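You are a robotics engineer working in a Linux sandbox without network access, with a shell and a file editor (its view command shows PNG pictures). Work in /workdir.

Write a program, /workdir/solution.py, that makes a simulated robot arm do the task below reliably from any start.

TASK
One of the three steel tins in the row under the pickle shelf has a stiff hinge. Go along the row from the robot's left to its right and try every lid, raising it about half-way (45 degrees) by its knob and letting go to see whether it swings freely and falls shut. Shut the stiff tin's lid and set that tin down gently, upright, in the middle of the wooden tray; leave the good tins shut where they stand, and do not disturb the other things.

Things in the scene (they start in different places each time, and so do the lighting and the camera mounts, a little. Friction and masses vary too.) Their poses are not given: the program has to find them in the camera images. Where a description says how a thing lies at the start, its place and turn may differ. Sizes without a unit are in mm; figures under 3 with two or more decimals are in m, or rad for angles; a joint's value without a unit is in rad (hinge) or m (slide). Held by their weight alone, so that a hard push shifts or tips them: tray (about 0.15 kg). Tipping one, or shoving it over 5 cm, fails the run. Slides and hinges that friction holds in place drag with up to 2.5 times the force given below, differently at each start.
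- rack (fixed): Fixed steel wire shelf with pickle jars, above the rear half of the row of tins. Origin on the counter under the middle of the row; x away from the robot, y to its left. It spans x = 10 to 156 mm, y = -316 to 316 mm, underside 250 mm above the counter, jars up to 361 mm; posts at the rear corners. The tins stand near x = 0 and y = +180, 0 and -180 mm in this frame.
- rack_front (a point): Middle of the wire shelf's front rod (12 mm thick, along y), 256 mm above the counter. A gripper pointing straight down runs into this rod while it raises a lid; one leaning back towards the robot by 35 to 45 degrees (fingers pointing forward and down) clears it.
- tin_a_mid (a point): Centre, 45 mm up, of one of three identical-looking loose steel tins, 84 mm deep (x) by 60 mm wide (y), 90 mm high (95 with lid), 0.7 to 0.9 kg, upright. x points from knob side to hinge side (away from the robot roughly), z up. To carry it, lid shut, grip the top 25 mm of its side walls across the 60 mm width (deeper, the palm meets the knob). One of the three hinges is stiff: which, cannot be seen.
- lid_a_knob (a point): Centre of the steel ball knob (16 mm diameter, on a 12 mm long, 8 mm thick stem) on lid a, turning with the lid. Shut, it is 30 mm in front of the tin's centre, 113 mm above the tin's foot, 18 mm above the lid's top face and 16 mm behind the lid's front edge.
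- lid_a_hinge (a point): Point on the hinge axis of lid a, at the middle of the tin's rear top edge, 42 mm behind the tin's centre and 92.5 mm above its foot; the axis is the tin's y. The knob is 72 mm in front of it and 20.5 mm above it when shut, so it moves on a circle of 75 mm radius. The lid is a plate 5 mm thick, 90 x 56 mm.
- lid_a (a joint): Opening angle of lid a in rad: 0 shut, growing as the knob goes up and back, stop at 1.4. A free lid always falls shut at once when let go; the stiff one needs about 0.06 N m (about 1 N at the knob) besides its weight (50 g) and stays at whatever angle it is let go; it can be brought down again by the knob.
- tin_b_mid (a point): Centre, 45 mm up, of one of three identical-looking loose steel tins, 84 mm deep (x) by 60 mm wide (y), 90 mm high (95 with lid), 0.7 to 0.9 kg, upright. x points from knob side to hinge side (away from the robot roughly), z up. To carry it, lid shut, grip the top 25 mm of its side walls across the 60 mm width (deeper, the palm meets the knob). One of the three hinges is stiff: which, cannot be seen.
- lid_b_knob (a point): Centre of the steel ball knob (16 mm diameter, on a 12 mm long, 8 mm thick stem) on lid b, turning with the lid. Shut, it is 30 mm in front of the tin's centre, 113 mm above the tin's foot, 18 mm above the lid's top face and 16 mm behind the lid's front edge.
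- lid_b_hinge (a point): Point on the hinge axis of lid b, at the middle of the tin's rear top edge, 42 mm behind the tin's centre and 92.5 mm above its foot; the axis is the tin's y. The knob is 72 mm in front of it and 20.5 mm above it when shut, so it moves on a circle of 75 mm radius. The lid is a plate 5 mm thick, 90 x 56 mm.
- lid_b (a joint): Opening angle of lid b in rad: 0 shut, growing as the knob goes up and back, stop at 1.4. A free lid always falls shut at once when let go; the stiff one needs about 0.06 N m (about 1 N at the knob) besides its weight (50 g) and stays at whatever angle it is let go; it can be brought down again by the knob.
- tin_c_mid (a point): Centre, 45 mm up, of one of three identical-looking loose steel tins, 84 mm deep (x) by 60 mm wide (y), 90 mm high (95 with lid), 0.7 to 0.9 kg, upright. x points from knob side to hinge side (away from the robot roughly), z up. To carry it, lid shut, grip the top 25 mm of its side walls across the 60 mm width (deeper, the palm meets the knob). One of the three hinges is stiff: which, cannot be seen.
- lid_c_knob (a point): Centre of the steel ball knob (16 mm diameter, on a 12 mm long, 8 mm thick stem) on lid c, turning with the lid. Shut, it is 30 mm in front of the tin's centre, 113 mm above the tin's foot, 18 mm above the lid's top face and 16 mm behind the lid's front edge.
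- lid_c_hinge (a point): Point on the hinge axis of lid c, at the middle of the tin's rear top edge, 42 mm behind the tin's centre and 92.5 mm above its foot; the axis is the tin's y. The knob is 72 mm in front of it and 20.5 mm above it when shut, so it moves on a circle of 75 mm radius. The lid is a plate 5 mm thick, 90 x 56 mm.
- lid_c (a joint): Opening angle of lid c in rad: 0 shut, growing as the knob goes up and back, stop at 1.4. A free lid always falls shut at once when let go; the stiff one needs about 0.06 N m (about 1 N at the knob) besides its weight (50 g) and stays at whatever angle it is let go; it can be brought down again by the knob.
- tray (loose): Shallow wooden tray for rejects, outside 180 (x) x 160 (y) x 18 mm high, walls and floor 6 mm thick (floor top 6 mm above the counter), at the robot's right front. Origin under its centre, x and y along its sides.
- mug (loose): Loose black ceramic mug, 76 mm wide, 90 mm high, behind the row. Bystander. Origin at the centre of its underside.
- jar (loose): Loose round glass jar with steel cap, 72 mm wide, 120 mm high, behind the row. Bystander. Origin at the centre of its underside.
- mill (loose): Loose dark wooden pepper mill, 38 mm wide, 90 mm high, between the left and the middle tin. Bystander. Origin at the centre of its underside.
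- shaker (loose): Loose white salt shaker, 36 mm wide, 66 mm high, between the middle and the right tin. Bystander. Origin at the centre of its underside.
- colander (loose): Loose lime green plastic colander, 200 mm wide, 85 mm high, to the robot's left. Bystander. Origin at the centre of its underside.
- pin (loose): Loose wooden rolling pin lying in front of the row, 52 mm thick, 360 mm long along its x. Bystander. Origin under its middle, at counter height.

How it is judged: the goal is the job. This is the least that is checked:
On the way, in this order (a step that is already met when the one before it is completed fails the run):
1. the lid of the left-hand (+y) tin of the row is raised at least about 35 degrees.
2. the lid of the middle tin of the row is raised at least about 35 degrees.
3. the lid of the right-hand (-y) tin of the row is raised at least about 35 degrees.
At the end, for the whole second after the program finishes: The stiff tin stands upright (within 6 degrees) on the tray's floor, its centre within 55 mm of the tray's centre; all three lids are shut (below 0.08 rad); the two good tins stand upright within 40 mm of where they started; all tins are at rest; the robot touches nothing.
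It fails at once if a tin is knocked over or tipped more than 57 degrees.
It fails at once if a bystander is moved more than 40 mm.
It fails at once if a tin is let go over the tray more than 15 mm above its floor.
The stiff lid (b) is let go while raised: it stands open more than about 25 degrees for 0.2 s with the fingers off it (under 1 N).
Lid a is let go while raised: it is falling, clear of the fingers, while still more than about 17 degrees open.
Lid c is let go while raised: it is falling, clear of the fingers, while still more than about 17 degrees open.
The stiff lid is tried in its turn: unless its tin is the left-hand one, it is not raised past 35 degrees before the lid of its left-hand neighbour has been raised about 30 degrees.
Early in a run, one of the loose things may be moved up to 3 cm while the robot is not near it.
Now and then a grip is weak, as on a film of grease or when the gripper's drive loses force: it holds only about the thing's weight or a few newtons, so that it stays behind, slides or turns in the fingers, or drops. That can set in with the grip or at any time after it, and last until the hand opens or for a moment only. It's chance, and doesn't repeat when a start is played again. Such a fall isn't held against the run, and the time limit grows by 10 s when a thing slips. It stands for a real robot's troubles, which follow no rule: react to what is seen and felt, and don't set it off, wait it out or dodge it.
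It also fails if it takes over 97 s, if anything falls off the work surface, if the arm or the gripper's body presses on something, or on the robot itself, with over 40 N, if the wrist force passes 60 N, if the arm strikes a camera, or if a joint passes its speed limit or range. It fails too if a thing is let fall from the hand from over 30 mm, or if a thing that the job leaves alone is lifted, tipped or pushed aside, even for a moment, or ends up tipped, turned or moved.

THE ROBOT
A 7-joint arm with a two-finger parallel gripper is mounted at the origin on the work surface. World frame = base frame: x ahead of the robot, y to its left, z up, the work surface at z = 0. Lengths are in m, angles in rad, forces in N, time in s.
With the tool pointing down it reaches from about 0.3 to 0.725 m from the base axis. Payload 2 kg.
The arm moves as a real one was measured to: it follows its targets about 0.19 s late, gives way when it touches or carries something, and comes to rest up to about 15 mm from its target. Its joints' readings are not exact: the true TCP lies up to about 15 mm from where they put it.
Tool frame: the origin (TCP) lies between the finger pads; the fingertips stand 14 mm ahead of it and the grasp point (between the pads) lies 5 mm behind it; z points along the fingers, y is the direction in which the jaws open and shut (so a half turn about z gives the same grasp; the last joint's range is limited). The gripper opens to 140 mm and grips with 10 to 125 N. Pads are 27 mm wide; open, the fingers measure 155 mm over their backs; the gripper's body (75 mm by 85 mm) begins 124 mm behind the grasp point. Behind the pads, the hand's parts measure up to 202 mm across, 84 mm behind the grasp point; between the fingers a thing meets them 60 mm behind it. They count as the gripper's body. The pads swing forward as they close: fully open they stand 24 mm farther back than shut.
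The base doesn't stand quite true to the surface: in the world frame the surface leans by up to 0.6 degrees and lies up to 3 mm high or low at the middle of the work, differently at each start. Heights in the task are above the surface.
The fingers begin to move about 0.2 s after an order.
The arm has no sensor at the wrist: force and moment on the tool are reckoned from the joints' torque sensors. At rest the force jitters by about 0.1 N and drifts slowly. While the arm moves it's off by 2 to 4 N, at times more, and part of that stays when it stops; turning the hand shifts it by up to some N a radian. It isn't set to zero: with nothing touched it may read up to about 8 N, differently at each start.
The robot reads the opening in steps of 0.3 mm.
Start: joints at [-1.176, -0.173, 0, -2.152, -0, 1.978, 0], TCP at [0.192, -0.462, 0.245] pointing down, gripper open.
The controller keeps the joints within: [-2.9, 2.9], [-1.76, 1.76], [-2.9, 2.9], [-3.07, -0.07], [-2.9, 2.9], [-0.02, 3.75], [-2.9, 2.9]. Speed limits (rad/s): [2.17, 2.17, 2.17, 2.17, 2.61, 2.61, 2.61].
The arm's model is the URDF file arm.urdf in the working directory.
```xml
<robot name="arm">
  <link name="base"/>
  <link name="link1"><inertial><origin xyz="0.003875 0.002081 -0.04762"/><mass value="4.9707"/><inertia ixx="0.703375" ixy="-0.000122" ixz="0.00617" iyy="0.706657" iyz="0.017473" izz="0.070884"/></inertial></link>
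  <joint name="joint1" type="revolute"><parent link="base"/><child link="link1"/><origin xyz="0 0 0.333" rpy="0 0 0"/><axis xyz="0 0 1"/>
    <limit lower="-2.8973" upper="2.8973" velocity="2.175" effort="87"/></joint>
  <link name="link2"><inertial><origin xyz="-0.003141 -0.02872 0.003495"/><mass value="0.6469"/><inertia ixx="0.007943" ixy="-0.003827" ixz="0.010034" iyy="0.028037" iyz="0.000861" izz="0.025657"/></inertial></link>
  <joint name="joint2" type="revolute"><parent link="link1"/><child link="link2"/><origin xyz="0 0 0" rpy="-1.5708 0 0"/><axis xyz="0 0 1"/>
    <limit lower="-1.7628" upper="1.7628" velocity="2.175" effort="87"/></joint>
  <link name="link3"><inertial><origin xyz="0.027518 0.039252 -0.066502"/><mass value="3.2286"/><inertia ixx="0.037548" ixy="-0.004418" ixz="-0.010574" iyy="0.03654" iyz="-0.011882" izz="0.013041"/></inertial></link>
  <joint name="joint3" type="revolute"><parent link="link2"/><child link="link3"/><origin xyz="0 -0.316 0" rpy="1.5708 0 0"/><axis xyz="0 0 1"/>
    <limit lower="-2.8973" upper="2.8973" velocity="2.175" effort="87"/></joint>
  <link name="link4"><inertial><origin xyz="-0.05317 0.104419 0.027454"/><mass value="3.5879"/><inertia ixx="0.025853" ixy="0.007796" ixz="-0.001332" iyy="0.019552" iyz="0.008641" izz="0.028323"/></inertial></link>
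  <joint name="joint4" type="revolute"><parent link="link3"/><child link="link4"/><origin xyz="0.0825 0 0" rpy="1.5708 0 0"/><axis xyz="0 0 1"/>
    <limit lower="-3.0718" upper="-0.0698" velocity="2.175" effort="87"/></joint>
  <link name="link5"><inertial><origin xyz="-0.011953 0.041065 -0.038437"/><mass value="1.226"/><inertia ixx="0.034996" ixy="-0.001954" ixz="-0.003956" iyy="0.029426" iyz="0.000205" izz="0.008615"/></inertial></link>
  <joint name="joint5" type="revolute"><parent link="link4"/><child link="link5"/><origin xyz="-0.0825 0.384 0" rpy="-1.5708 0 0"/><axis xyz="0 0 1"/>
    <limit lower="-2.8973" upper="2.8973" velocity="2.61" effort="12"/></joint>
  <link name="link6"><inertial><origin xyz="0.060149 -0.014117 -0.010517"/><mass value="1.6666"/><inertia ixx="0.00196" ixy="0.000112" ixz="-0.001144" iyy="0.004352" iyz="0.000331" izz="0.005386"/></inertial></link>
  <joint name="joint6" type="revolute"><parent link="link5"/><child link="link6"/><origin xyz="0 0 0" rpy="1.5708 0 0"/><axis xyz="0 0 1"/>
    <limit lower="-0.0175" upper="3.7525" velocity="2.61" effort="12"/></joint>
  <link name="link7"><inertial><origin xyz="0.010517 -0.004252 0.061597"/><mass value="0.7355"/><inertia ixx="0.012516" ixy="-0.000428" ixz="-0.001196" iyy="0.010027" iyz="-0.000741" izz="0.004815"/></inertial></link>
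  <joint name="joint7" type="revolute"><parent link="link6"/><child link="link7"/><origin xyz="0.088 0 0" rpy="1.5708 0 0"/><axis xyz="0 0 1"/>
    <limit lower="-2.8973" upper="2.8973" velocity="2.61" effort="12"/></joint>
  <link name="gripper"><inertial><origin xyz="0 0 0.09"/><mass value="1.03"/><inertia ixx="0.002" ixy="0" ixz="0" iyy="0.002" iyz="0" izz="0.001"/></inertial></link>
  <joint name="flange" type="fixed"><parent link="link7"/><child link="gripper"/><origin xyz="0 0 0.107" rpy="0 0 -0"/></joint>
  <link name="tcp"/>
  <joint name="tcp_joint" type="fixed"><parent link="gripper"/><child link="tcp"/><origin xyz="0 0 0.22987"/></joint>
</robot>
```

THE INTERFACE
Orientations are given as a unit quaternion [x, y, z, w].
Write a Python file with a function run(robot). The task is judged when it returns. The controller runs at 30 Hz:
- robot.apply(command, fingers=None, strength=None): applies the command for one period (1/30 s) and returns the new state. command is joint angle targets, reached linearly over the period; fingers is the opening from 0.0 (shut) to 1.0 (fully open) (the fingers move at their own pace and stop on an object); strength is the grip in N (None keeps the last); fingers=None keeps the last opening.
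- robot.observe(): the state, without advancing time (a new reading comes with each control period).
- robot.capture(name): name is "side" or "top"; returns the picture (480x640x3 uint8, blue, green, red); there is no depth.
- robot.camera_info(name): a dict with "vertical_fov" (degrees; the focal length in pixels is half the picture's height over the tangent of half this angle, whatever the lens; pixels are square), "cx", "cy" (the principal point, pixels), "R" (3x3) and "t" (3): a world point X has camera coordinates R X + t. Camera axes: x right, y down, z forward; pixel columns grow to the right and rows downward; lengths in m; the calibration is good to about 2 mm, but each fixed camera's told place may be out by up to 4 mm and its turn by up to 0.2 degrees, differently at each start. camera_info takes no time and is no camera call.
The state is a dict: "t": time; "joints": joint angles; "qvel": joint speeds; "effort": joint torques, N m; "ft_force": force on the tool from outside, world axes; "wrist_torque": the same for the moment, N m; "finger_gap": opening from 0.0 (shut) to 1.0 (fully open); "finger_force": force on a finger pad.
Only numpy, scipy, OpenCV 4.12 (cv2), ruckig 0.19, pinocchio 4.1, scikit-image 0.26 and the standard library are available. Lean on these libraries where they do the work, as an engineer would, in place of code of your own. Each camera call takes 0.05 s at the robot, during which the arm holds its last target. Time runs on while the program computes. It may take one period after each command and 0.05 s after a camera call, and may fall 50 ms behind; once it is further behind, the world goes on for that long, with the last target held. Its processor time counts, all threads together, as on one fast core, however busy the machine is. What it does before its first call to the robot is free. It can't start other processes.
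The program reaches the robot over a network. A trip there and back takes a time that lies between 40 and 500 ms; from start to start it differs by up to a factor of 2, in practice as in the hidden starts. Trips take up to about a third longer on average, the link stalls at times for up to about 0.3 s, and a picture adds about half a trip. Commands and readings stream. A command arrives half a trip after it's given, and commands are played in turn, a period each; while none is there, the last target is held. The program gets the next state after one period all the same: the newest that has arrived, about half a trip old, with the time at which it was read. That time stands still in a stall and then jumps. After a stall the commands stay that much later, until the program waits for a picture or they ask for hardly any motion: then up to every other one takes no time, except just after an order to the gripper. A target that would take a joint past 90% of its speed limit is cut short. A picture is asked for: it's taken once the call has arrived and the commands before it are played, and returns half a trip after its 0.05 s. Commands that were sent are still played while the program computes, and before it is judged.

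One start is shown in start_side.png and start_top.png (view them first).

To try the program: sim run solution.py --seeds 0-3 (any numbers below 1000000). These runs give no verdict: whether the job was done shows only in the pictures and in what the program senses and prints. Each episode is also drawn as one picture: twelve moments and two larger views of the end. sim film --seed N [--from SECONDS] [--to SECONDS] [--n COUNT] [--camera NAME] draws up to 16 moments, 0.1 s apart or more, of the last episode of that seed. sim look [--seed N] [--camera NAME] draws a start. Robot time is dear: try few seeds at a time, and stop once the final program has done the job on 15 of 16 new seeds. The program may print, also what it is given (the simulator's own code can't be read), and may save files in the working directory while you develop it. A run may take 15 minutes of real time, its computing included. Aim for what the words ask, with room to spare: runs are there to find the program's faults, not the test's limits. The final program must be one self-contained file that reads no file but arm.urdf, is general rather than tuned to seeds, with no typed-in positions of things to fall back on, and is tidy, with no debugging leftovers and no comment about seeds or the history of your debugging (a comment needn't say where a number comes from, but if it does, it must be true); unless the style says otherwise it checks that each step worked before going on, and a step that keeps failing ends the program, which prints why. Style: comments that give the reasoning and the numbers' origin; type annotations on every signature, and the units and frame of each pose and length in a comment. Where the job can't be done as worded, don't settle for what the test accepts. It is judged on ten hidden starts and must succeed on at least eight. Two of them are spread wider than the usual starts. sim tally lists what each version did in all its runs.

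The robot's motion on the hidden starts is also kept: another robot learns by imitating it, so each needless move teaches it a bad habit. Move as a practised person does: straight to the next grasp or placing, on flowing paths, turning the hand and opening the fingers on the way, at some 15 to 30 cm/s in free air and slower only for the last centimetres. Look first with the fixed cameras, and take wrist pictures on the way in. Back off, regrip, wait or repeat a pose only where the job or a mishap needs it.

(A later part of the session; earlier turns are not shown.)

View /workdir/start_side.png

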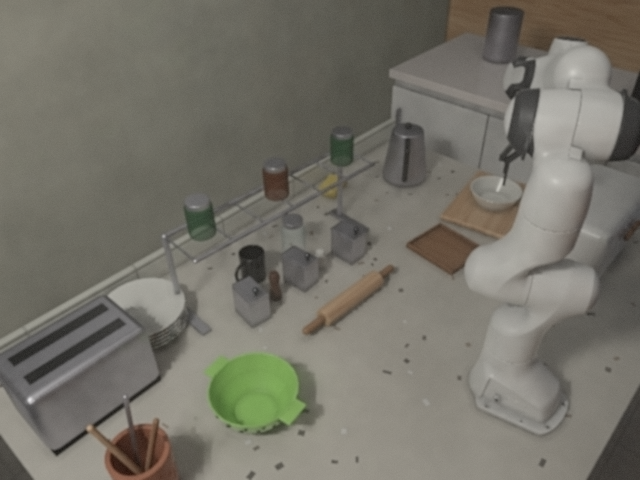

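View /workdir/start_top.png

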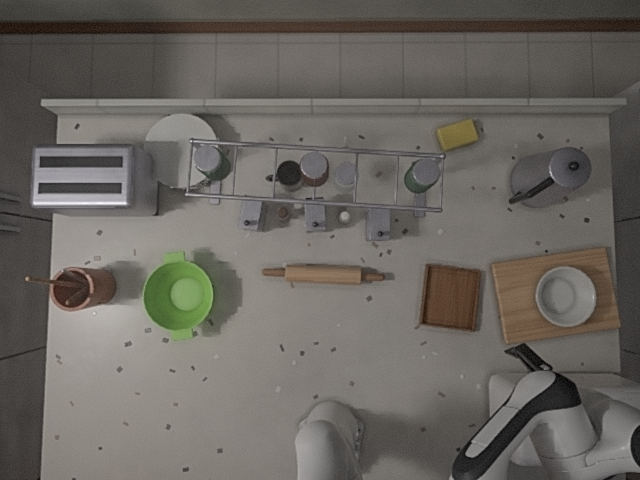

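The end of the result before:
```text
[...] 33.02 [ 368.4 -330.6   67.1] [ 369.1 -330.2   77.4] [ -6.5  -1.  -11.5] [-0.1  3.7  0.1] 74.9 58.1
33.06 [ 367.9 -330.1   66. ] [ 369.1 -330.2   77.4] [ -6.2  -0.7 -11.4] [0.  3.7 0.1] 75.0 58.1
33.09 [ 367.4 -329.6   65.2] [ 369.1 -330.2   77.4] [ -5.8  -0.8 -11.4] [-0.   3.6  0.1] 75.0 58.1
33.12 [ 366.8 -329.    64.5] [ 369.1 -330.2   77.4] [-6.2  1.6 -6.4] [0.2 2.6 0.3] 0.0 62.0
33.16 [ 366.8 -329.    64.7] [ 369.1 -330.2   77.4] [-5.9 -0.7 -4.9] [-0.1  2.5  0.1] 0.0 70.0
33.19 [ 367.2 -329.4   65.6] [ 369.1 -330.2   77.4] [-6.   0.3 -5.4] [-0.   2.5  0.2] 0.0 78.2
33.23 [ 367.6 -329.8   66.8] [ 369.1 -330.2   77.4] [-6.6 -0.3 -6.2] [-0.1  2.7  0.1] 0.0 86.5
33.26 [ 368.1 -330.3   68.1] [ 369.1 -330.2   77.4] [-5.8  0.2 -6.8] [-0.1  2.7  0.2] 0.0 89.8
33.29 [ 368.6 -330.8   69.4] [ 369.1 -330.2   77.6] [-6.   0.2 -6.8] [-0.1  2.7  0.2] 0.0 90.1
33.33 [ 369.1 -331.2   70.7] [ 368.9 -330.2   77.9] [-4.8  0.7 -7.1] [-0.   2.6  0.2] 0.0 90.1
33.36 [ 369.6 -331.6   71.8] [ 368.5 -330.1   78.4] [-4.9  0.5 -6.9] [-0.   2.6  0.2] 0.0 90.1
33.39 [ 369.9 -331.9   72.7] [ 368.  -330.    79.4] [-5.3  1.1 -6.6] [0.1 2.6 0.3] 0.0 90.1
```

```bash
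cd /workdir; cp solution.py dev/v1.py; cat > solution.py <<'E'
"""Try the lids of three tins, shut the stiff one and set its tin in the tray.

The top camera finds the tins and the tray. The joint readings misplace the hand
by as much as a knob is wide, so at each tin the same camera also finds the
fingers, and the last unknown, their height, is felt as they come down on the
lid. The side camera looks into the tin's mouth to tell whether a lid that was
let go has fallen.

Units are m, rad, N and s throughout. The frames are:
  world  x ahead of the robot, y to its left, z up from the counter, as the top
         camera sees it;
  arm    the world as the joint readings have it (world = arm + Job.offset);
  tin    origin under the tin's centre, x from knob to hinge, z up;
  tool   origin at the TCP, z along the fingers, y along the jaws' travel, x
         out of the upper side of the leaning hand.
"""
from __future__ import annotations

import itertools
from collections import deque
from collections.abc import Callable, Sequence
from dataclasses import dataclass
from typing import Any

import cv2
import numpy as np
import pinocchio as pin
import ruckig
from scipy.interpolate import BSpline, CubicSpline
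from scipy.linalg import cho_factor, cho_solve
from scipy.spatial.transform import Rotation

Array = np.ndarray
Test = Callable[[], bool]

MM = 1e-3
DEG = np.pi / 180
DT = 1 / 30  # s, the control period
UP = np.array([0.0, 0.0, 1.0])

# The things, from the task's description.
KNOB = np.array([-30, 0, 113]) * MM  # m, tin frame, lid shut
HINGE = np.array([42, 0, 92.5]) * MM  # m, tin frame
LID_TOP = 95 * MM  # m above the tin's foot
TIN_WIDTH = 60 * MM  # m
TIN_PITCH = 180 * MM  # m between neighbours in the row
TIN_WEIGHT = 0.8 * 9.81  # N, the middle of 0.7 to 0.9 kg
TRAY_SIZE = np.array([180, 160]) * MM  # m, outside
TRAY_FLOOR = 6 * MM  # m above the counter

# The hand, from its description and the URDF.
FULL_GAP = 140 * MM  # m
FLANGE = np.array([0, 0, -229.87]) * MM  # m, tool frame
PAD_CORNER = np.array([-13.5, 0, 14]) * MM  # m, tool frame: the leaning hand's lowest point
GRASP_POINT = np.array([0, 0, -5]) * MM  # m, tool frame


class Failure(Exception):
    """A step that could not be done; the message says why."""


def turn(yaw: float) -> Array:
    """The rotation by `yaw` (rad) about the vertical."""
    return Rotation.from_euler("z", yaw).as_matrix()


@dataclass(frozen=True)
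class Thing:
    """A tin or the tray, standing upright."""

    foot: Array  # m, world: the middle of a tin's underside, or of the tray's floor
    yaw: float  # rad, from the world's x to the thing's

    def point(self, local: Array) -> Array:
        """World points (m) for points in the thing's own frame (m)."""
        return self.foot + local @ turn(self.yaw).T


def knob_at(tin: Thing, angle: float = 0.0) -> Array:
    """The knob's centre (m, world) with the lid open by `angle` (rad)."""
    return tin.point(HINGE + Rotation.from_euler("y", angle).apply(KNOB - HINGE))


def pad_setback(gap: float) -> float:
    """How far (m) the pads stand back along the fingers at an opening of `gap` (m).

    They swing on an arc, so most of the stated 24 mm comes at wide openings.
    """
    return 24 * MM * (gap / FULL_GAP) ** 2.4


# ---------------------------------------------------------------------- seeing


class View:
    """A picture with its camera, to be read at world points.

    The layers are logarithms, so that their differences are ratios and do not
    depend on how bright the light is.
    """

    def __init__(self, picture: Array, info: dict[str, Any]) -> None:
        self.focal = picture.shape[0] / 2 / np.tan(info["vertical_fov"] * DEG / 2)  # pixels
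        self.principal = np.array([info["cx"], info["cy"]])  # pixels
        self.rotation = np.asarray(info["R"])  # world to camera
        self.eye = -self.rotation.T @ np.asarray(info["t"])  # m, world
        colour = cv2.log(picture.astype(np.float32) + 10)  # the 10 tames the noise in black
        self.light = cv2.transform(colour, np.full((1, 3), 1 / 3))
        # Blue against red, zeroed on the counter, which fills the picture's middle.
        # Whatever the lamp's tint, steel is then positive and wood negative.
        blue = cv2.GaussianBlur(colour[..., 0] - colour[..., 2], (0, 0), 1.0)
        self.blue = blue - np.median(blue[150:350:4, 150:500:4])

    def sample(self, layer: Array, points: Array) -> Array:
        """The layer's values where the points (m, world) appear."""
        local = (points - self.eye) @ self.rotation.T
        pixels = local[..., :2] / local[..., 2:] * self.focal + self.principal
        pixels = pixels.astype(np.float32).reshape(-1, points.shape[-2], 2)
        values = cv2.remap(layer, pixels, None, cv2.INTER_CUBIC, borderMode=cv2.BORDER_REPLICATE)
        return values.reshape(points.shape[:-1])

    def ring(self, centres: Array, radius: float) -> Array:
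        """The light on a level circle of `radius` (m) about each centre (m, world)."""
        angles = np.linspace(0, 2 * np.pi, 16, endpoint=False)
        circle = radius * np.c_[np.cos(angles), np.sin(angles), np.zeros(16)]
        return self.sample(self.light, centres[:, None] + circle)

    def sight_line(self, point: Array) -> Array:
        """The way from a point (m, world) to the camera, scaled to rise by 1."""
        ray = self.eye - point
        return ray / ray[2]


def grid(xs: Array, ys: Array, z: float = 0.0) -> Array:
    """A level grid of points, in the units and frame of its coordinates."""
    x, y = np.meshgrid(xs, ys, indexing="ij")
    return np.stack([x, y, np.full(x.shape, z)], axis=-1)


def patch(centre: Array, reach: float, cell: float) -> Array:
    """A level square grid reaching `reach` (m) each way from `centre`, `cell` (m) apart."""
    steps = np.arange(-round(reach / cell), round(reach / cell) + 1) * cell
    return centre + grid(steps, steps)


def find_knobs(view: View, area: Array, yaws: Array) -> tuple[Array, Array]:
    """Likely knobs (m, world) in `area`, a 2.5 mm grid at knob height, and their scores.

    A knob is a dark spot with a lighter ring all round it. So are the crumbs on
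    the counter, but only a knob has an even, steel-blue lid behind it, in one of
    the directions `yaws` (rad). Scores run from 0 to 1.
    """
    light = view.sample(view.light, area)
    spots = cv2.GaussianBlur(light, (0, 0), 4.5) - cv2.GaussianBlur(light, (0, 0), 2.0)
    centres = area[(spots == cv2.dilate(spots, np.ones((5, 5)))) & (spots > 0.08)]
    if not len(centres):
        return centres, np.zeros(0)
    contrast = (np.percentile(view.ring(centres, 13.5 * MM), 10, axis=1)
                - np.percentile(view.ring(centres, 4.5 * MM), 60, axis=1))
    # The part of the lid that the shelf's front rod leaves in sight (m, from the knob).
    lid = grid(np.array([14, 22, 30]) * MM, np.array([-15, 0, 15]) * MM, LID_TOP - KNOB[2])
    lids = centres[:, None, None] + np.array([lid.reshape(-1, 3) @ turn(yaw).T for yaw in yaws])
    blue = np.percentile(view.sample(view.blue, lids), 30, axis=2)
    patchy = np.ptp(np.percentile(view.sample(view.light, lids), [20, 80], axis=2), axis=0)
    steel = (np.clip(blue / 0.06, 0, 1) * np.clip(1.3 - patchy / 0.6, 0, 1)).max(axis=1)
    return centres, np.clip(contrast / 0.35, 0, 1) * steel


def fit_tin(view: View, knob: Array, yaws: Array) -> Thing:
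    """The tin whose knob is near `knob` (m, world), turned by one of `yaws` (rad)."""
    # The ball is centred by its outline, as a highlight would bias its darkest point.
    centres = patch(knob, 4 * MM, 0.4 * MM).reshape(-1, 3)
    outline = view.ring(centres, 10.5 * MM) - view.ring(centres, 5.5 * MM)
    knob = centres[np.sqrt(np.clip(outline, 0, None)).mean(axis=1).argmax()]

    # Averaged along the tin, its two long edges stay sharp only at the right yaw.
    side = grid(np.arange(-12, 70, 3) * MM, np.arange(21, 39) * MM, 93 * MM - KNOB[2])
    sides = np.stack([side, side * [1, -1, 1]])  # m, tin axes, from the knob
    turns = Rotation.from_euler("z", yaws[:, None]).as_matrix()
    points = knob + sides.reshape(-1, 3) @ turns.transpose(0, 2, 1)
    points = points.reshape(len(yaws), *sides.shape)
    edges = sum((weight * np.diff(view.sample(layer, points).mean(axis=2))) ** 2
                for layer, weight in ((view.light, 1.0), (view.blue, 2.5)))
    sharpness = np.sqrt(edges.mean(axis=2)).sum(axis=1)
    yaw = float(yaws[np.convolve(sharpness, [1, 2, 1], "same").argmax()])
    return Thing(knob - turn(yaw) @ KNOB, yaw)


def find_row(view: View) -> list[Thing]:
    """The three tins, from the robot's left to its right."""
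    ahead = grid(np.arange(0.3, 0.8, 2.5 * MM), np.arange(-0.5, 0.5, 2.5 * MM), KNOB[2])
    knobs, scores = find_knobs(view, ahead, np.zeros(1))
    likeliest = np.argsort(-scores)[:15]
    best, row = 0.01, None
    for trio in map(list, itertools.combinations(likeliest[np.argsort(-knobs[likeliest, 1])], 3)):
        steps = np.diff(knobs[trio], axis=0)  # m, world
        # Slack for the tins' scatter, the row's turn and one tin moved by 3 cm.
        in_row = (np.abs(np.linalg.norm(steps, axis=1) - TIN_PITCH).max() < 50 * MM
                  and np.linalg.norm(steps[0] - steps[1]) < 100 * MM
                  and np.abs(steps[:, 0]).max() < 90 * MM)
        if in_row and scores[trio].prod() > best:
            best, row = scores[trio].prod(), knobs[trio]
    if row is None:
        raise Failure("there is no row of three tins in the top picture")
    along = row[0] - row[2]
    yaws = np.arctan2(-along[0], along[1]) + np.arange(-25, 26) * DEG
    return [fit_tin(view, knob, yaws) for knob in row]


def find_tin(view: View, expected: Thing, reach: float = 45 * MM, span: int = 15) -> Thing | None:
    """The tin within `reach` (m) and `span` (degrees) of the one expected, if it can be seen."""
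    yaws = expected.yaw + np.arange(-span, span + 1) * DEG
    area = patch(knob_at(expected), reach + 10 * MM, 2.5 * MM)
    knobs, scores = find_knobs(view, area, yaws[::15])
    distances = np.linalg.norm(knobs - knob_at(expected), axis=1)
    scores = scores * (1 - 0.3 * distances / reach) * (distances < reach)
    if not (scores > 0.25).any():
        return None
    return fit_tin(view, knobs[scores.argmax()], yaws)


def find_tray(view: View, expected: Thing | None = None) -> Thing | None:
    """The tray, near the one expected or else anywhere at the robot's right front.

    It is the patch of wood of the tray's size with bare counter all round it,
    which rules out the rolling pin and the chopping board.
    """
    cell = 4 * MM
    if expected is None:
        area = grid(np.arange(0.1, 0.85, cell), np.arange(-0.75, 0.2, cell), 2 * TRAY_FLOOR)
        yaws = np.arange(-90, 90, 6) * DEG
    else:
        area = patch(expected.foot + TRAY_FLOOR * UP, 0.19, cell)
        yaws = expected.yaw + np.arange(-12, 13, 4) * DEG
    wood = np.clip((-view.sample(view.blue, area) - 0.1) / 0.2, 0, 1)
    stencil = patch(np.zeros(3), 0.15, cell)
    best, tray = 0.8, None  # a tray partly hidden by the arm scores less, and would be misplaced
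    for yaw in yaws:
        beyond = (np.abs(stencil @ turn(yaw))[..., :2] - TRAY_SIZE / 2).max(axis=-1)  # m, past the rim
        inside, around = beyond < 0, (beyond >= 0) & (beyond < 20 * MM)
        rim = inside & (beyond > -20 * MM)
        kernel = (inside / inside.sum() + rim / rim.sum()) / 2 - around / around.sum()
        match = cv2.filter2D(wood, -1, kernel, borderType=cv2.BORDER_CONSTANT)
        if match.max() > best:
            best = match.max()
            tray = Thing(area.reshape(-1, 3)[match.argmax()] - TRAY_FLOOR * UP, float(yaw))
    return tray


def find_hand(view: View, tool: pin.SE3, gap: float) -> Array | None:
    """The level shift (m, world) from the supposed pose `tool` (world) to the fingers seen.

    The picture is laid onto the plane of the fingers' upper faces and matched
    with a drawing of the dark fingers, open by `gap` (m).
    """
    tip = tool.act(PAD_CORNER * [-1, 1, 1] - [0, 0, pad_setback(gap)])  # m, world
    ray = tool.rotation.T @ (tip - view.eye)
    slant = 27 * MM * ray / ray[0]  # m, tool axes: the sight line's run across a pad's width
    cell = np.array([1.5, 0.5]) * MM  # m, along tool z and y
    margin = np.array([40, 56]) * cell  # m searched each way; the slant view stretches z

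    def plane(spare_z: float, spare_y: float) -> tuple[Array, ...]:
        """Tool z and y (m, from between the tips) over the fingers, with room to spare (m)."""
        half = gap / 2 + 40 * MM + spare_y
        return np.meshgrid(np.arange(-88 * MM - spare_z, 16 * MM + spare_z, cell[0]),
                           np.arange(-half, half, cell[1]), indexing="ij")

    def fingers(z: Array, y: Array) -> Array:
        """Where pad, knuckle and outer link lie; their sizes (mm) were read off top pictures."""
        out, back = (np.abs(y) - gap / 2) / MM, -z / MM
        return (out > 0.5) & ((out < 7) & (back > 0) | (out < 13) & (back > 49) | (out < 30) & (back > 75))

    z, y = plane(0, 0)
    flanks = np.any([fingers(z - depth * slant[2], y - depth * slant[1])
                     for depth in np.linspace(0, 1, 6)], axis=0)  # paler: they mirror the counter
    drawing = (-0.6 * fingers(z, y) - 0.4 * flanks).astype(np.float32)
    z, y = plane(*margin)
    seen = view.sample(view.light, tip + np.stack([0 * z, y, z], axis=-1) @ tool.rotation.T)
    match = cv2.matchTemplate(seen, cv2.GaussianBlur(drawing, (0, 0), 3, sigmaY=2), cv2.TM_CCOEFF_NORMED)
    if match.max() < 0.55:
        return None
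    along, across = np.unravel_index(match.argmax(), match.shape) * cell - margin
    shift = tool.rotation @ [0, across, along]
    return shift - shift[2] * view.sight_line(tip + shift)


def mouth(view: View, tin: Thing) -> Array:
    """The light over the top of a tin: its lid when shut, its inside when open."""
    top = grid(np.arange(-38, 34, 2) * MM, np.arange(-22, 26, 2) * MM, LID_TOP)  # m, tin frame
    return cv2.GaussianBlur(view.sample(view.light, tin.point(top)), (0, 0), 1.5)


def fallen(shut: Array, raised: Array, now: Array) -> float:
    """Where a tin's mouth lies between its look when raised (0) and when shut (1)."""
    from_raised, from_shut = np.abs(now - raised).mean(), np.abs(now - shut).mean()
    return float(from_raised / (from_raised + from_shut))


# ---------------------------------------------------------------------- moving


@dataclass(frozen=True)
class Style:
    """How a move trades the hand's attitude against the travel of the joints.

    Each give is the error (rad) in roll, lean and yaw that costs as much as
    `travel` (rad) of joint motion.
    """

    speed: float  # m/s
    give_on_way: tuple[float, float, float]
    give_at_end: tuple[float, float, float]
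    travel: float
    turned_by: float = 1.0  # the share of the way in which the hand makes its turn
    far: bool = False  # whether to choose the arm's posture anew


# Near a tin the pads must stay square to it, but a few degrees of lean do no harm.
# The wrist is kept quiet there, as the readings' error changes with its posture.
TRANSIT = Style(0.30, (0.15, 0.10, 0.20), (0.015, 0.04, 0.015), 0.5, far=True)
APPROACH = Style(0.15, (0.015, 0.06, 0.015), (0.008, 0.06, 0.008), 0.15, turned_by=0.7)
SWING = Style(0.08, (0.02, 0.06, 0.02), (0.02, 0.04, 0.02), 0.12)
CARRY = Style(0.25, (0.02, 0.03, 0.15), (0.004, 0.004, 0.05), 0.5, far=True)
LOWER = Style(0.10, (0.01, 0.01, 0.05), (0.004, 0.004, 0.05), 0.15)
CREEP_SPEED = 0.03  # m/s when feeling for contact: some 4 mm pass before the arm can stop
LIFT_SPEED = 0.08  # m/s while a tin's weight is taken
JOINT_SPEED = 1.3  # rad/s, 60% of the lowest limit


def hand_rotation(yaw: float, lean: float) -> Array:
    """Tool axes (world) for fingers pointing down and, by `lean` (rad), towards `yaw` (rad)."""
    return Rotation.from_euler("ZY", [yaw, -lean]).as_matrix() @ np.diag([1.0, -1.0, -1.0])


def curve(corners: Sequence[Array]) -> Array:
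    """Points from the first corner to the last, with the corners between rounded off."""
    degree = min(2, len(corners) - 1)
    knots = np.pad(np.linspace(0, 1, len(corners) - degree + 1), degree, "edge")
    return BSpline(knots, np.array(corners), degree)(np.linspace(0, 1, 200))


def timing(legs: Sequence[tuple[float, float]]) -> Array:
    """Jerk-limited distances (m) at each period, for legs given as (end in m, speed in m/s)."""
    request = ruckig.InputParameter(1)
    request.max_acceleration, request.max_jerk = [0.6], [3.0]
    distances, time = [], 0.0
    for (end, speed), (_, next_speed) in itertools.pairwise([*legs, (0.0, 0.0)]):
        request.target_position, request.target_velocity = [end], [min(speed, next_speed)]
        request.max_velocity = [speed]
        leg = ruckig.Trajectory(1)
        ruckig.Ruckig(1).calculate(request, leg)
        while time < leg.duration:
            distances.append(leg.at_time(time)[0][0])
            time += DT
        time -= leg.duration
        request.current_position, request.current_velocity = [end], request.target_velocity
    return np.array([*distances, legs[-1][0]])


class Kinematics:
    """The arm's model. A `spot` is a point fixed to the hand (m, tool frame)."""

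    def __init__(self) -> None:
        self.model = pin.buildModelFromUrdf("arm.urdf")
        self.data = self.model.createData()
        self.frame = self.model.getFrameId("tcp")
        margin = 0.07  # rad, for the errors in following and reading
        self.low = self.model.lowerPositionLimit + margin
        self.high = self.model.upperPositionLimit - margin

    def pose(self, joints: Array) -> pin.SE3:
        """The tool's pose (arm frame) at `joints` (rad)."""
        pin.framesForwardKinematics(self.model, self.data, joints)
        return self.data.oMf[self.frame].copy()

    def jacobian(self, joints: Array, spot: Array) -> tuple[pin.SE3, Array]:
        """The tool's pose and the spot's Jacobian (arm frame) at `joints` (rad)."""
        jacobian = pin.computeFrameJacobian(self.model, self.data, joints, self.frame, pin.LOCAL_WORLD_ALIGNED)
        tool = self.data.oMf[self.frame].copy()
        jacobian[:3] -= pin.skew(tool.rotation @ spot) @ jacobian[3:]
        return tool, jacobian

    def plan(self, start: Array, spot: Array, path: Array, rotation: Array, style: Style) -> CubicSpline:
        """Joints (rad) against distance (m) that lead `spot` along `path` (m, arm frame).

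        The hand turns to the tool axes `rotation` on the way. At the lean that the
        shelf demands, the wrist is nearly straight and so nearly singular, and
        solving pose by pose would whirl it round. The move is therefore solved as
        a whole, by damped Gauss-Newton steps, for least joint travel.
        """
        marks = np.r_[0, np.cumsum(np.linalg.norm(np.diff(path, axis=0), axis=1))]
        count = int(np.clip(marks[-1] / (8 * MM), 4, 32))
        shares = np.linspace(0, 1, count + 1)
        places = np.stack([np.interp(shares * marks[-1], marks, axis) for axis in path.T], axis=1)
        first = self.pose(start).rotation
        twist = pin.log3(rotation @ first.T)
        attitudes = [pin.exp3(twist * min(1.0, share / style.turned_by)) @ first for share in shares]
        slope, bend = (np.diff(np.eye(count + 1), order, axis=0) for order in (1, 2))
        smoothing = (count * slope.T @ slope + 0.02 * count ** 3 * bend.T @ bend) / style.travel ** 2
        smoothing = np.kron(smoothing, np.eye(7))
        # A far move seeks elbow up and wrist bent down, the posture with most room either way.
        bent = np.array([np.arctan2(path[-1, 1], path[-1, 0]), start[1], 0, start[3], 0, 2.5, 0])
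        centring = style.far * np.array([0, 0, 10.0, 0, 1.0, 0, 0])  # 1/rad

        joints = np.linspace(start, bent if style.far else start, count + 1)
        step, damping = np.zeros((count, 7)), 0.0
        for _ in range(40):
            hessian, gradient = smoothing + damping * np.eye(len(smoothing)), -smoothing @ joints.ravel()
            for knot in range(1, count + 1):
                tool, jacobian = self.jacobian(joints[knot], spot)
                give = np.array(style.give_at_end) if knot == count else np.sqrt(count) * np.array(style.give_on_way)
                side = attitudes[knot][:, 1]
                turning = np.array([[side[1], -side[0], 0], side, UP]) / give[:, None]
                excess = np.clip(joints[knot], self.low, self.high) - joints[knot]
                limits, posture = 300.0 * (excess != 0), centring * (knot == count)
                rows = np.vstack([jacobian[:3] / (0.3 * MM), turning @ jacobian[3:],
                                  np.diag(limits), np.diag(posture)])
                errors = np.concatenate([(places[knot] - tool.act(spot)) / (0.3 * MM),
                                         turning @ pin.log3(attitudes[knot] @ tool.rotation.T),
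                                         limits * excess, -posture * joints[knot]])
                block = slice(7 * knot, 7 * knot + 7)
                hessian[block, block] += rows.T @ rows
                gradient[block] += rows.T @ errors
            last, step = step, cho_solve(cho_factor(hessian[7:, 7:]), gradient[7:]).reshape(count, 7)
            if np.vdot(last, step) < 0:  # swinging to and fro
                damping = 2 * damping + 1 / (count * style.travel ** 2)
            joints[1:] += step * min(1.0, 0.25 / np.abs(step).max())
            if np.abs(step).max() < 0.005:
                break
        if np.linalg.norm(self.pose(joints[-1]).act(spot) - path[-1]) > 5 * MM:
            raise Failure(f"the arm cannot reach {path[-1].round(3)}")
        return CubicSpline(shares * marks[-1], joints)


# The arm acts as springs and dampers at its joints and at its flange, against dry friction.
# The joint stiffnesses are assumed and set the scale; the rest was fitted to a logged motion.
JOINT_STIFFNESS = np.array([40, 30, 50, 25, 35, 25, 10.0])  # N m/rad
JOINT_DAMPING = np.array([5.9, 8.0, 7.3, 6.1, 4.2, 2.8, 1.4])  # N m s/rad
FLANGE_STIFFNESS = np.repeat([380.0, 15.0], 3)  # N/m, N m/rad
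FLANGE_DAMPING = np.repeat([39.0, 2.3], 3)  # N s/m, N m s/rad
ROTOR_INERTIA = np.array([0.28, 0.37, 0.27, 0.25, 0.14, 0.09, 0.06])  # kg m^2
FRICTION = np.array([0.8, 1.0, 0.52, 0.92, 1.17, 0.6, 0.4])  # N m
BIAS = np.array([0.19, -0.72, 0.19, 0.44, 0.07, 0.14, 0.06])  # N m


def never() -> bool:
    return False


class Arm:
    """Streams moves to the robot, in the arm frame.

    Each target is set ahead of the wanted joints by the spring stretch that the
    motion and the load will take. That cuts the arm's error from a centimetre to
    a millimetre or two and leaves it as soft as before against what it touches.
    """

    def __init__(self, robot: Any) -> None:
        self.kinematics = Kinematics()
        self.robot = robot
        self.state: dict[str, Any] = robot.observe()
        self.joints = np.array(self.state["joints"])  # rad, wanted
        self.command = self.joints.copy()  # rad, last sent
        self.leftover: Array | None = None  # rad, a jump in the command that is being faded out
        self.sliding = np.zeros(7)  # -1 to 1: the way each joint last moved
        self.trim = np.zeros(3)  # N, learnt on the way: what the model leaves out
        self.load = 0.0  # N, the weight in the hand
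        # The TCP's wanted places (m) over the last half second, the link's longest delay.
        self.trail: deque[Array] = deque([self.aim.translation] * 16, maxlen=16)
        self.opening, self.strength = FULL_GAP, 10.0  # m and N, ordered

    @property
    def tool(self) -> pin.SE3:
        """The tool's pose as read."""
        return self.kinematics.pose(np.asarray(self.state["joints"]))

    @property
    def aim(self) -> pin.SE3:
        """The tool's pose as wanted."""
        return self.kinematics.pose(self.joints)

    @property
    def gap(self) -> float:
        """The opening (m) as read."""
        return self.state["finger_gap"] * FULL_GAP

    def look(self, camera: str) -> View:
        """Take a picture, once the commands sent so far are played."""
        picture = self.robot.capture(camera)
        self.state = self.robot.observe()
        return View(picture, self.robot.camera_info(camera))

    def stray(self) -> Array:
        """The way (m) from the TCP to its recent path; unlike a timed error, it ignores delay."""
        trail = np.array(self.trail)[:-2]
        legs, ways = np.diff(trail, axis=0), trail[:-1] - self.tool.translation
        ways += legs * np.clip(-(ways * legs).sum(axis=1) / ((legs ** 2).sum(axis=1) + 1e-12), 0, 1)[:, None]
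        return ways[np.linalg.norm(ways, axis=1).argmin()]

    def step(self, joints: Array, speed: Array, acceleration: Array, free: bool) -> None:
        """Send one period of a move (rad, rad/s, rad/s^2); `free` if the hand touches nothing."""
        model = self.kinematics
        inertia = pin.crba(model.model, model.data, joints) + np.diag(ROTOR_INERTIA)
        tool, flange = model.jacobian(joints, FLANGE)
        tcp = model.jacobian(joints, np.zeros(3))[1][:3]
        stiffness = np.diag(JOINT_STIFFNESS) + flange.T * FLANGE_STIFFNESS @ flange
        damping = np.diag(JOINT_DAMPING) + flange.T * FLANGE_DAMPING @ flange
        # Friction changes sides within a milliradian of travel, spread over a few periods.
        travel = (speed + 2 * DT * acceleration) * DT
        self.sliding = np.clip(self.sliding + np.clip(travel / 0.0005, -0.6, 0.6), -1, 1)
        self.trail.append(tool.translation)
        if free:
            # 2/s is stable with a 0.3 s delay. Only slow motion tells the error at rest.
            pace = np.linalg.norm(self.trail[-5] - self.trail[-6]) / DT
            gain = 2.0 * np.exp(-(pace / 0.12) ** 2)
            pull = np.linalg.solve(tcp @ np.linalg.solve(stiffness, tcp.T), self.stray().clip(-4 * MM, 4 * MM))
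            self.trim = np.clip(self.trim + gain * DT * pull, -3, 3)
        torque = (FRICTION * self.sliding + BIAS + damping @ speed + inertia @ acceleration
                  + tcp.T @ (self.trim + self.load * UP))
        command = joints + np.linalg.solve(stiffness, torque)
        self.leftover = 0.6 * (self.command - command if self.leftover is None else self.leftover)
        self.joints, self.command = joints, command + self.leftover
        self.state = self.robot.apply(self.command, self.opening / FULL_GAP, self.strength)

    def follow(self, plan: Array, free: bool, until: Test) -> bool:
        """Play joints (rad), a row each period. True if `until` cut that short."""
        speeds = np.gradient(np.pad(plan, ((1, 1), (0, 0)), "edge"), DT, axis=0)
        accelerations = np.gradient(speeds, DT, axis=0)
        for joints, speed, acceleration in zip(plan[1:], speeds[2:-1], accelerations[2:-1]):
            self.step(joints, speed, acceleration, free)
            if until():
                return True
        return False

    def hold(self, seconds: float, until: Test = never) -> bool:
        """Stand still for `seconds` at most. True if `until` came about."""
        return self.follow(np.tile(self.joints, (round(seconds / DT) + 1, 1)), False, until)

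    def move(self, spot: Array, path: Array, rotation: Array, style: Style, *, lift: float = 0.0,
             creep: float = 0.0, free: bool = True, until: Test = never) -> bool:
        """Lead `spot` (m, tool) along `path` (m), slowly for the first `lift` and last `creep` (m).

        True if `until` cut the move short.
        """
        joints = self.kinematics.plan(self.joints, spot, path, rotation, style)
        length = joints.x[-1]
        speed = min(style.speed, JOINT_SPEED / np.abs(joints(joints.x, 1)).max())
        legs = [(lift, LIFT_SPEED)] if lift else []
        if length - creep > lift + 5 * MM:  # 5 mm is room enough to gather creeping speed
            legs.append((length - creep, speed))
        if creep or not legs:
            legs.append((length, CREEP_SPEED))
        return self.follow(joints(timing(legs)), free, until)

    def relax(self) -> None:
        """Stop pushing: want the joints where they are."""
        self.joints = np.array(self.state["joints"])
        self.sliding = np.zeros(7)
        self.leftover = None
        self.trail.extend([self.aim.translation] * len(self.trail))

    def landing(self, spot: Array) -> Test:
        """A test, to be asked each period, that the sinking `spot` (m, tool) has met something.

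        It must have stopped and the upward force risen: a stalled link stops the arm
        too, and the force reading wanders by 2 N with nothing touched.
        """
        history: list[tuple[float, float, float]] = []  # s, m up, N up

        def landed() -> bool:
            now, height, force = self.state["t"], self.tool.act(spot)[2], self.state["ft_force"][2]
            history.append((now, height, force))
            heights = [past for time, past, _ in history if time < now - 0.09]
            forces = [past for time, _, past in history if time < now - 0.2][-8:]
            return bool(forces and heights[-1] - height < 0.8 * MM and force - np.median(forces) > 2.0
                        and height - self.aim.act(spot)[2] > 4 * MM)

        return landed


# --------------------------------------------------------------------- the job

TRIES = 3
KNOB_GAP = 40 * MM  # m: 12 mm spare each side of the knob, and both pads still over the lid
TIN_GAP = 78 * MM  # m: 9 mm spare each side, and clear of the mill and the shaker
KNOB_GRIP, TIN_GRIP = 10.0, 70.0  # N: light enough for the ball to turn; eight times a tin's weight
# Leans (rad). The raised lid needs the most to pass the shelf's rod; a hand down at the
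# tin's walls needs the least. The steps between them are those the forearm makes anyway.
LOOK_LEAN, PINCH_LEAN, RAISED_LEAN, CARRY_LEAN = 36 * DEG, 33 * DEG, 39 * DEG, 29 * DEG
HALF_WAY = 45 * DEG
# Places for the pads' corner (m, tin frame). From the first, the top camera sees both
# knob and fingers. At the second, on the lid, the knob lies in the middle of the pads.
LOOKOUT = np.array([-70 * MM, 0, LID_TOP + 42 * MM])
TOUCHDOWN = np.array([KNOB[0] - 3 * MM, 0, LID_TOP])
WALL_GRASP = np.array([0, 0, 78 * MM])  # m, tin frame: over the centre, amid the top 25 mm
CARRY_HEIGHT = 105 * MM  # m under the tin: clears the pin, the colander and the mill
TRAY_LOOKOUT = 45 * MM  # m under the tin, over the tray's floor


class Job:
    """The task, step by step, in the world frame."""

    def __init__(self, robot: Any) -> None:
        self.arm = Arm(robot)
        self.offset = np.zeros(3)  # m, from the arm frame to the world, near the hand
        self.doubt = 18 * MM  # m, in the offset's height: the readings' 15 and the counter's 3
        self.knob_spot = np.zeros(3)  # m, tool frame: where the knob sits in the pads
        self.among_things = False  # whether the fingers stand astride a knob
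        top, side = self.arm.look("top"), self.arm.look("side")
        self.row = find_row(top)
        self.shut_mouths = [mouth(side, tin) for tin in self.row]
        tray = find_tray(top)
        if tray is None:
            raise Failure("there is no tray in the top picture")
        self.tray = tray

    def run(self) -> None:
        """Try each lid in turn, then take the stiff tin to the tray."""
        stiff = {}  # place in the row: the offset found there
        for index in range(len(self.row)):
            if self.try_lid(index):
                stiff[index] = self.offset
        if len(stiff) != 1:
            raise Failure(f"{len(stiff)} lids stayed up, where one should have")
        self.reject(*stiff.popitem())

    def here(self, spot: Array) -> Array:
        """Where (m, world) the spot (m, tool) is wanted now."""
        return self.arm.aim.act(spot) + self.offset

    def felt(self, spot: Array) -> Array:
        """Where (m, world) the spot (m, tool) is by the readings."""
        return self.arm.tool.act(spot) + self.offset

    def route(self, spot: Array, *corners: Array) -> Array:
        """A rounded path (m, arm frame) for the spot (m, tool) by way of corners (m, world)."""
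        return curve([self.here(spot), *corners]) - self.offset

    def grip(self, strength: float, width: float) -> bool:
        """Close with `strength` (N). True if something `width` (m) wide is held firmly."""
        arm = self.arm
        arm.opening, arm.strength = 0.0, strength
        arm.hold(1.0, lambda: arm.state["finger_force"] > 0.6 * strength or arm.gap < width - 8 * MM)
        arm.hold(2 * DT)
        arm.relax()
        return abs(arm.gap - width) < 6 * MM and arm.state["finger_force"] > 0.6 * strength

    def release(self, gap: float) -> None:
        """Open to `gap` (m), first taking the strain off so that nothing springs."""
        arm = self.arm
        arm.relax()
        arm.opening = gap
        arm.hold(2 * DT)
        if not arm.hold(2.0, lambda: arm.gap > gap - 4 * MM):
            raise Failure("the fingers do not open")

    def face(self, tin: Thing, gap: float) -> tuple[Thing, View]:
        """Go to the lookout before a tin, opening to `gap` (m), and find both tin and fingers."""
        arm = self.arm
        arm.opening = gap
        for attempt in range(TRIES):
            here, back = self.here(PAD_CORNER), -arm.aim.rotation[:, 2]
            way_out = [here + 35 * MM * back, here + 70 * MM * back] if self.among_things else []
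            self.among_things = False
            # If the tin was moved, the fingers may hide its knob: stand further off.
            lookout = tin.point(LOOKOUT - [attempt * 25 * MM, 0, 0])
            arm.move(PAD_CORNER, self.route(PAD_CORNER, *way_out, lookout),
                     hand_rotation(tin.yaw, LOOK_LEAN), TRANSIT)
            arm.hold(DT)
            view = arm.look("top")
            seen = find_tin(view, tin)
            shift = find_hand(view, pin.SE3(arm.tool.rotation, self.felt(np.zeros(3))), arm.gap)
            if seen is not None and shift is not None:
                self.offset = self.offset + shift
                return seen, view
        raise Failure("the top camera cannot see both the tin and the fingers")

    def touch_lid(self, tin: Thing, view: View) -> bool:
        """Bring the fingertips down on the lid, astride the knob, and learn their height.

        The last stretch follows the camera's line of sight. The picture leaves the hand's
        place uncertain only along that line, so the tips land right whatever their height.
        """
        arm = self.arm
        target = tin.point(TOUCHDOWN)
        up = view.sight_line(target)
        beyond = self.doubt + 10 * MM  # m past the lid: enough stretch to feel it
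        path = self.route(PAD_CORNER, tin.point(LOOKOUT + [12 * MM, 0, 0]), target + 32 * MM * up,
                          target + 16 * MM * up, target - beyond * up)
        landed = arm.landing(PAD_CORNER)
        self.among_things = True
        touched = arm.move(PAD_CORNER, path, hand_rotation(tin.yaw, PINCH_LEAN), APPROACH,
                           creep=self.doubt + beyond, until=lambda: landed() or arm.state["finger_force"] > 0.5)
        arm.relax()
        error = target[2] - self.felt(PAD_CORNER)[2]
        if not touched or abs(error) > self.doubt + 4 * MM:  # that was not the lid
            self.doubt = 20 * MM
            return False
        self.offset = self.offset + error * up
        self.doubt = 10 * MM  # as much as it changes from tin to tin
        return True

    def pinch_knob(self, tin: Thing) -> bool:
        """With the fingertips on the lid, ease off it while closing on the knob."""
        arm = self.arm
        arm.opening, arm.strength = 0.0, KNOB_GRIP
        arm.move(PAD_CORNER, self.route(PAD_CORNER, tin.point(TOUCHDOWN + 2.5 * MM * UP)),
                 arm.aim.rotation, APPROACH, free=False)
        held = self.grip(KNOB_GRIP, KNOB_WIDTH)
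        self.knob_spot = arm.tool.actInv(knob_at(tin) - self.offset)
        return held

    def lid_angle(self, tin: Thing) -> float:
        """The lid's angle (rad) if its knob is where the pads took it."""
        now = (self.felt(self.knob_spot) - tin.foot) @ turn(tin.yaw) - HINGE  # m, tin axes
        shut = KNOB - HINGE
        return float(np.arctan2(now[2], -now[0]) - np.arctan2(shut[2], -shut[0]))

    def swing(self, tin: Thing, angle: float, lean: float, creep: float, until: Test) -> bool:
        """Lead the pads round the hinge towards `angle`, slowly for the last `creep` (all rad)."""
        path = np.array([knob_at(tin, between) for between in np.linspace(self.lid_angle(tin), angle, 24)])
        path += (self.here(self.knob_spot) - path[0]) * np.linspace(1, 0, len(path))[:, None]
        return self.arm.move(self.knob_spot, path - self.offset, hand_rotation(tin.yaw, lean), SWING,
                             creep=creep * np.linalg.norm(KNOB - HINGE), free=False, until=until)

    def raise_lid(self, tin: Thing) -> bool:
        """Raise the pinched knob until the lid is half-way up. False if it slipped out.

        A stiff hinge holds the soft arm back by up to 10 degrees, so the move aims
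        further and ends by the readings.
        """
        arm = self.arm
        self.swing(tin, HALF_WAY + 15 * DEG, RAISED_LEAN + 2 * DEG, 19 * DEG,
                   lambda: self.lid_angle(tin) > HALF_WAY - 1 * DEG or arm.gap < KNOB_WIDTH / 2)
        arm.hold(2 * DT)
        return arm.gap > KNOB_WIDTH / 2 and self.lid_angle(tin) > HALF_WAY - 4 * DEG

    def shut_lid(self, tin: Thing) -> None:
        """Swing down until the lid seats, by the knob if it is held, else by the fingertips."""
        arm = self.arm
        landed = arm.landing(self.knob_spot)
        self.among_things = True
        # Aiming 18 degrees (23 mm) too far gives twice the push that the stiffest hinge needs.
        self.swing(tin, -18 * DEG, PINCH_LEAN, 22 * DEG, lambda: landed() and self.lid_angle(tin) < 5 * DEG)
        arm.relax()
        if self.lid_angle(tin) > 5 * DEG:
            raise Failure("a lid does not shut")

    def try_lid(self, index: int) -> bool:
        """Raise a lid, let go and leave it shut. True if it stayed up."""
        arm, tin, on_lid = self.arm, self.row[index], False
        for _ in range(TRIES + 1):
            if not on_lid:
                tin, view = self.face(tin, KNOB_GAP)
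                self.row[index] = tin
                self.tray = find_tray(view, self.tray) or self.tray  # it may have been moved
                if not self.touch_lid(tin, view):
                    continue
            on_lid = self.pinch_knob(tin)
            if not on_lid:
                self.release(KNOB_GAP)
                continue
            if self.raise_lid(tin):
                raised = mouth(arm.look("side"), tin)
                self.release(KNOB_GAP)
                arm.hold(0.1)  # a free lid needs little more than this to fall
                share = fallen(self.shut_mouths[index], raised, mouth(arm.look("side"), tin))
                # Unless it has plainly fallen, feel for the knob: a lid left up would be struck.
                if share < 0.65 and self.grip(KNOB_GRIP, KNOB_WIDTH):
                    self.shut_lid(tin)
                    self.release(TIN_GAP if index == len(self.row) - 1 else KNOB_GAP)
                    return True
                if share > 0.45 and arm.gap < KNOB_WIDTH / 2 or share >= 0.65:
                    self.among_things = False
                    return False
            # The knob has slipped and the lid may stand ajar: sweep it shut and start again.
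            self.release(KNOB_GAP)
            self.shut_lid(tin)
        raise Failure(f"lid {index + 1} from the left could not be raised and let go")

    def grasp_tin(self, tin: Thing) -> bool:
        """Slide the open fingers down the tin's side walls and grip."""
        arm = self.arm
        spot = GRASP_POINT - [0, 0, pad_setback(TIN_WIDTH)]
        target, rotation = tin.point(WALL_GRASP), hand_rotation(tin.yaw, CARRY_LEAN)
        line_up = [] if self.among_things else [target - 65 * MM * rotation[:, 2]]
        self.among_things = True
        if arm.move(spot, self.route(spot, *line_up, target), rotation, APPROACH, creep=5 * MM,
                    until=lambda: arm.state["finger_force"] > 3.0):  # a pad has met something
            return False
        return self.grip(TIN_GRIP, TIN_WIDTH)

    def carry_corners(self, tin: Thing, others: list[Thing]) -> list[Array]:
        """The way (m, world) for the tin's foot: up, out from under the shelf, along, down."""
        left, right = self.row[0].foot, self.row[-1].foot
        along = (right - left) / np.linalg.norm(right - left)
        inwards = np.cross(UP, along)
        # The lane is set by the knobs to be passed, the only things too tall to go over:
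        # 85 mm is a knob's radius, the tin's half diagonal and 25 mm to spare.
        passed = [other for other in others if (other.foot - tin.foot) @ along > 0]
        lane = min([knob_at(other) @ inwards - 85 * MM for other in passed] + [left @ inwards - 90 * MM])
        out, beside = (max(0.0, place @ inwards - lane) * inwards for place in (tin.foot, self.tray.foot))
        high = CARRY_HEIGHT * UP
        corners = [tin.foot + high - 0.1 * out]
        if out.any():
            corners.append(tin.foot + high - out + 30 * MM * along)
        if np.linalg.norm(beside) > 10 * MM:  # the tray lies beyond the lane: come at it from the front
            corners.append(self.tray.foot + high - beside)
        return [*corners, self.tray.foot + high, self.tray.foot + TRAY_LOOKOUT * UP]

    def carry(self, tin: Thing, others: list[Thing]) -> tuple[Thing, bool]:
        """Take the gripped tin to the tray and let go of it there, or wherever it is lost.

        Returns where it should now stand, and whether it was set down.
        """
        arm = self.arm
        foot = arm.tool.actInv(tin.foot - self.offset)  # m, tool frame
        upright, gap, trim = arm.tool.rotation, arm.gap, arm.trim
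        yaw = tin.yaw + (self.tray.yaw - tin.yaw + 45 * DEG) % (90 * DEG) - 45 * DEG  # square to the tray
        rotation = turn(yaw - tin.yaw) @ upright

        def slipped() -> bool:
            """The pads have left the walls, or the hand runs ahead for want of the tin's weight."""
            rising = self.felt(foot)[2] - tin.foot[2] < 40 * MM and self.here(foot)[2] < CARRY_HEIGHT / 2
            near = np.linalg.norm((self.felt(foot) - tin.foot)[:2]) < 30 * MM
            light = rising and near and arm.tool.translation[2] - arm.trail[-4][2] > 10 * MM
            return bool(arm.gap < gap - 2.5 * MM or light)

        arm.load, arm.leftover = TIN_WEIGHT, None
        lost = arm.move(foot, self.route(foot, *self.carry_corners(tin, others)), rotation, CARRY,
                        lift=25 * MM, until=slipped)
        placed = False
        if not lost:
            # The wrist has swung round, so the readings' error has changed: sight the tin itself.
            arm.hold(DT)
            view = arm.look("top")
            seen = find_tin(view, Thing(self.felt(foot), yaw))
            if seen is not None:
                self.offset = self.offset + seen.foot - self.felt(foot)
            landed = arm.landing(foot)
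            # 30 mm past the floor covers the doubt in height and the stretch needed to feel it.
            path = self.route(foot, self.tray.foot + 25 * MM * UP, self.tray.foot + 15 * MM * UP,
                              self.tray.foot - 30 * MM * UP)
            stopped = arm.move(foot, path, rotation, LOWER, creep=50 * MM,
                               until=lambda: landed() or arm.gap < gap - 2.5 * MM)
            if not stopped:
                raise Failure("the tin never met the tray's floor")
            placed = arm.gap > gap - 2.5 * MM
        turned = arm.tool.rotation @ upright.T
        below = Thing(self.felt(foot) * [1, 1, 0] + placed * TRAY_FLOOR * UP,
                      tin.yaw + np.arctan2(turned[1, 0], turned[0, 0]))
        arm.load, arm.trim = 0.0, trim
        self.release(TIN_GAP + 8 * MM)
        return below, placed

    def withdraw(self, tin: Thing) -> View:
        """Draw the open hand back off a tin, out of the top camera's way, and look."""
        arm = self.arm
        here, back = self.here(PAD_CORNER), -arm.aim.rotation[:, 2]
        rise = max(tin.foot[2] + LOOKOUT[2] + 10 * MM - here[2], 30 * MM)  # m
        clear = here + rise / back[2] * back
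        arm.move(PAD_CORNER, self.route(PAD_CORNER, clear, clear + 30 * MM * back * [1, 1, 0] / back[2]),
                 arm.aim.rotation, APPROACH)
        self.among_things = False
        return arm.look("top")

    def reject(self, index: int, offset: Array) -> None:
        """Set the tin in the tray's middle; `offset` (m) is the one found at its lid."""
        tin, others = self.row[index], self.row[:index] + self.row[index + 1:]
        self.offset = offset
        at_hand = index == len(self.row) - 1  # the open fingers are still at its knob
        for _ in range(TRIES + 1):
            if not at_hand:
                tin = self.face(tin, TIN_GAP)[0]
            at_hand = False
            if not self.grasp_tin(tin):
                self.release(TIN_GAP)
                continue
            expected, placed = self.carry(tin, others)
            view = self.withdraw(expected)
            seen = find_tin(view, expected, *((45 * MM, 15) if placed else (110 * MM, 60)))
            if seen is None:
                raise Failure("the tin that was carried is not seen upright")
            tin = seen
            if np.linalg.norm((tin.foot - self.tray.foot)[:2]) < 25 * MM:
                return
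        raise Failure("the stiff tin could not be carried to the tray")


def run(robot: Any) -> None:
    """Do the job, or print why it had to stop."""
    try:
        Job(robot).run()
    except Failure as failure:
        print(f"Stopped: {failure}.")
    else:
        print("The stiff tin is shut and stands in the tray.")
E
sed -i 's/^LID_TOP = 95.*/KNOB_WIDTH = 16 * MM  # m\n&/' solution.py
cat > dev/wrap.py <<'E'

_run = run
def run(robot):
    import pickle, hashlib, traceback
    np.set_printoptions(precision=1, suppress=True, linewidth=200)
    log, pics, ev = [], [], []
    H = {}
    G = globals()
    init = Arm.__init__
    def spy(self, r):
        H['arm'] = self; init(self, r)
    Arm.__init__ = spy
    def say(*a): print('%5.1f' % H['arm'].state['t'], *a)
    def after(owner, name, fn):
        old = G[name] if owner is None else getattr(owner, name)
        def new(*a, **k):
            r = old(*a, **k); fn(r, *a, **k); return r
        if owner is None: G[name] = new
        else: setattr(owner, name, new)
    after(None, 'find_hand', lambda r, *a: say('hand', None if r is None else r[:2] * 1e3))
    after(None, 'find_tin', lambda r, v, e, *a: say('tin', None if r is None else ((r.foot - e.foot)[:2] * 1e3, round((r.yaw - e.yaw) / DEG, 1))))
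    after(None, 'fallen', lambda r, a, b, c: say('fallen %.2f  ab %.3f bc %.3f ac %.3f' % (r, abs(a - b).mean(), abs(b - c).mean(), abs(a - c).mean())))
    after(Job, 'touch_lid', lambda r, j, t, v: say('touch', r, j.offset * 1e3, (j.felt(PAD_CORNER) - t.point(TOUCHDOWN)) * 1e3))
    after(Job, 'pinch_knob', lambda r, j, t: say('pinch', r, j.knob_spot * 1e3, '%.1f %.1f' % (j.arm.gap * 1e3, j.arm.state['finger_force'])))
    def rl(r, j, t): say('raise', r, '%.1f' % (j.lid_angle(t) / DEG)); ev.append(('raise', len(pics), t.foot, t.yaw, j.lid_angle(t)))
    after(Job, 'raise_lid', rl)
    after(Job, 'shut_lid', lambda r, j, t: say('shut %.1f' % (j.lid_angle(t) / DEG)))
    after(Job, 'grasp_tin', lambda r, j, t: say('grasp', r, '%.1f %.1f' % (j.arm.gap * 1e3, j.arm.state['finger_force'])))
    after(Job, 'carry', lambda r, j, t, o: say('carry', r[1], (r[0].foot - j.tray.foot) * 1e3, j.offset * 1e3))
    ji = Job.__init__
    def spyj(self, r):
        H['job'] = self; ji(self, r); H['row'] = list(self.row); H['tray'] = self.tray
        say('row', [(t.foot[:2] * 1e3).round().tolist() + [round(t.yaw / DEG)] for t in self.row], 'tray', self.tray.foot[:2] * 1e3, round(self.tray.yaw / DEG))
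    Job.__init__ = spyj
    class P:
        def observe(s): return robot.observe()
        def camera_info(s, n): return robot.camera_info(n)
        def capture(s, n):
            im = robot.capture(n); pics.append((n, im, robot.observe(), len(log))); return im
        def apply(s, c, f=None, st=None):
            r = robot.apply(c, f, st); a = H['arm']
            log.append(dict(cmd=np.array(c), ref=a.joints.copy(), f=f, trim=a.trim.copy(), load=a.load, **r)); return r
    try: _run(P())
    except Exception: print(traceback.format_exc())
    name = 'data/run_%s.pkl' % hashlib.md5(pics[0][1].tobytes()).hexdigest()[:6]
    pickle.dump(dict(log=log, pics=pics, ev=ev, top=robot.camera_info('top'), side=robot.camera_info('side')), open(name, 'wb'))
    print(name)
E
cat > dev/t1.py <<'E'
import sys,time; sys.path[:0]=['dev','.']
from solution import *
from u import load
import pickle
np.set_printoptions(precision=3,suppress=True,linewidth=200)
for i in range(18):
    d=load(i); t0=time.process_time(); v=View(d['top'][0],d['top_info']); r=find_row(v); t1=time.process_time(); tr=find_tray(v); t2=time.process_time()
    v2=View(d['top'][1],d['top_info']); r2=[find_tin(v2,t) for t in r]; t3=time.process_time(); tr2=find_tray(v2,tr); t4=time.process_time()
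    k,s=find_knobs(v,grid(np.arange(0.3, 0.8, 2.5 * MM), np.arange(-0.5, 0.5, 2.5 * MM), KNOB[2]),np.zeros(1))
    print(i,np.degrees([t.yaw for t in r]).round(1),np.degrees([a.yaw-b.yaw for a,b in zip(r,r2)]).round(1),np.round([np.linalg.norm(knob_at(a)-knob_at(b))*1e3 for a,b in zip(r,r2)],1),np.sort(s)[::-1][:6].round(2),tr.foot[:2],np.degrees(tr.yaw).round(),tr2.foot[:2]-tr.foot[:2],'%.2f %.2f %.3f %.3f'%(t1-t0,t2-t1,(t3-t2)/3,t4-t3))
E
OMP_NUM_THREADS=1 python dev/t1.py
```

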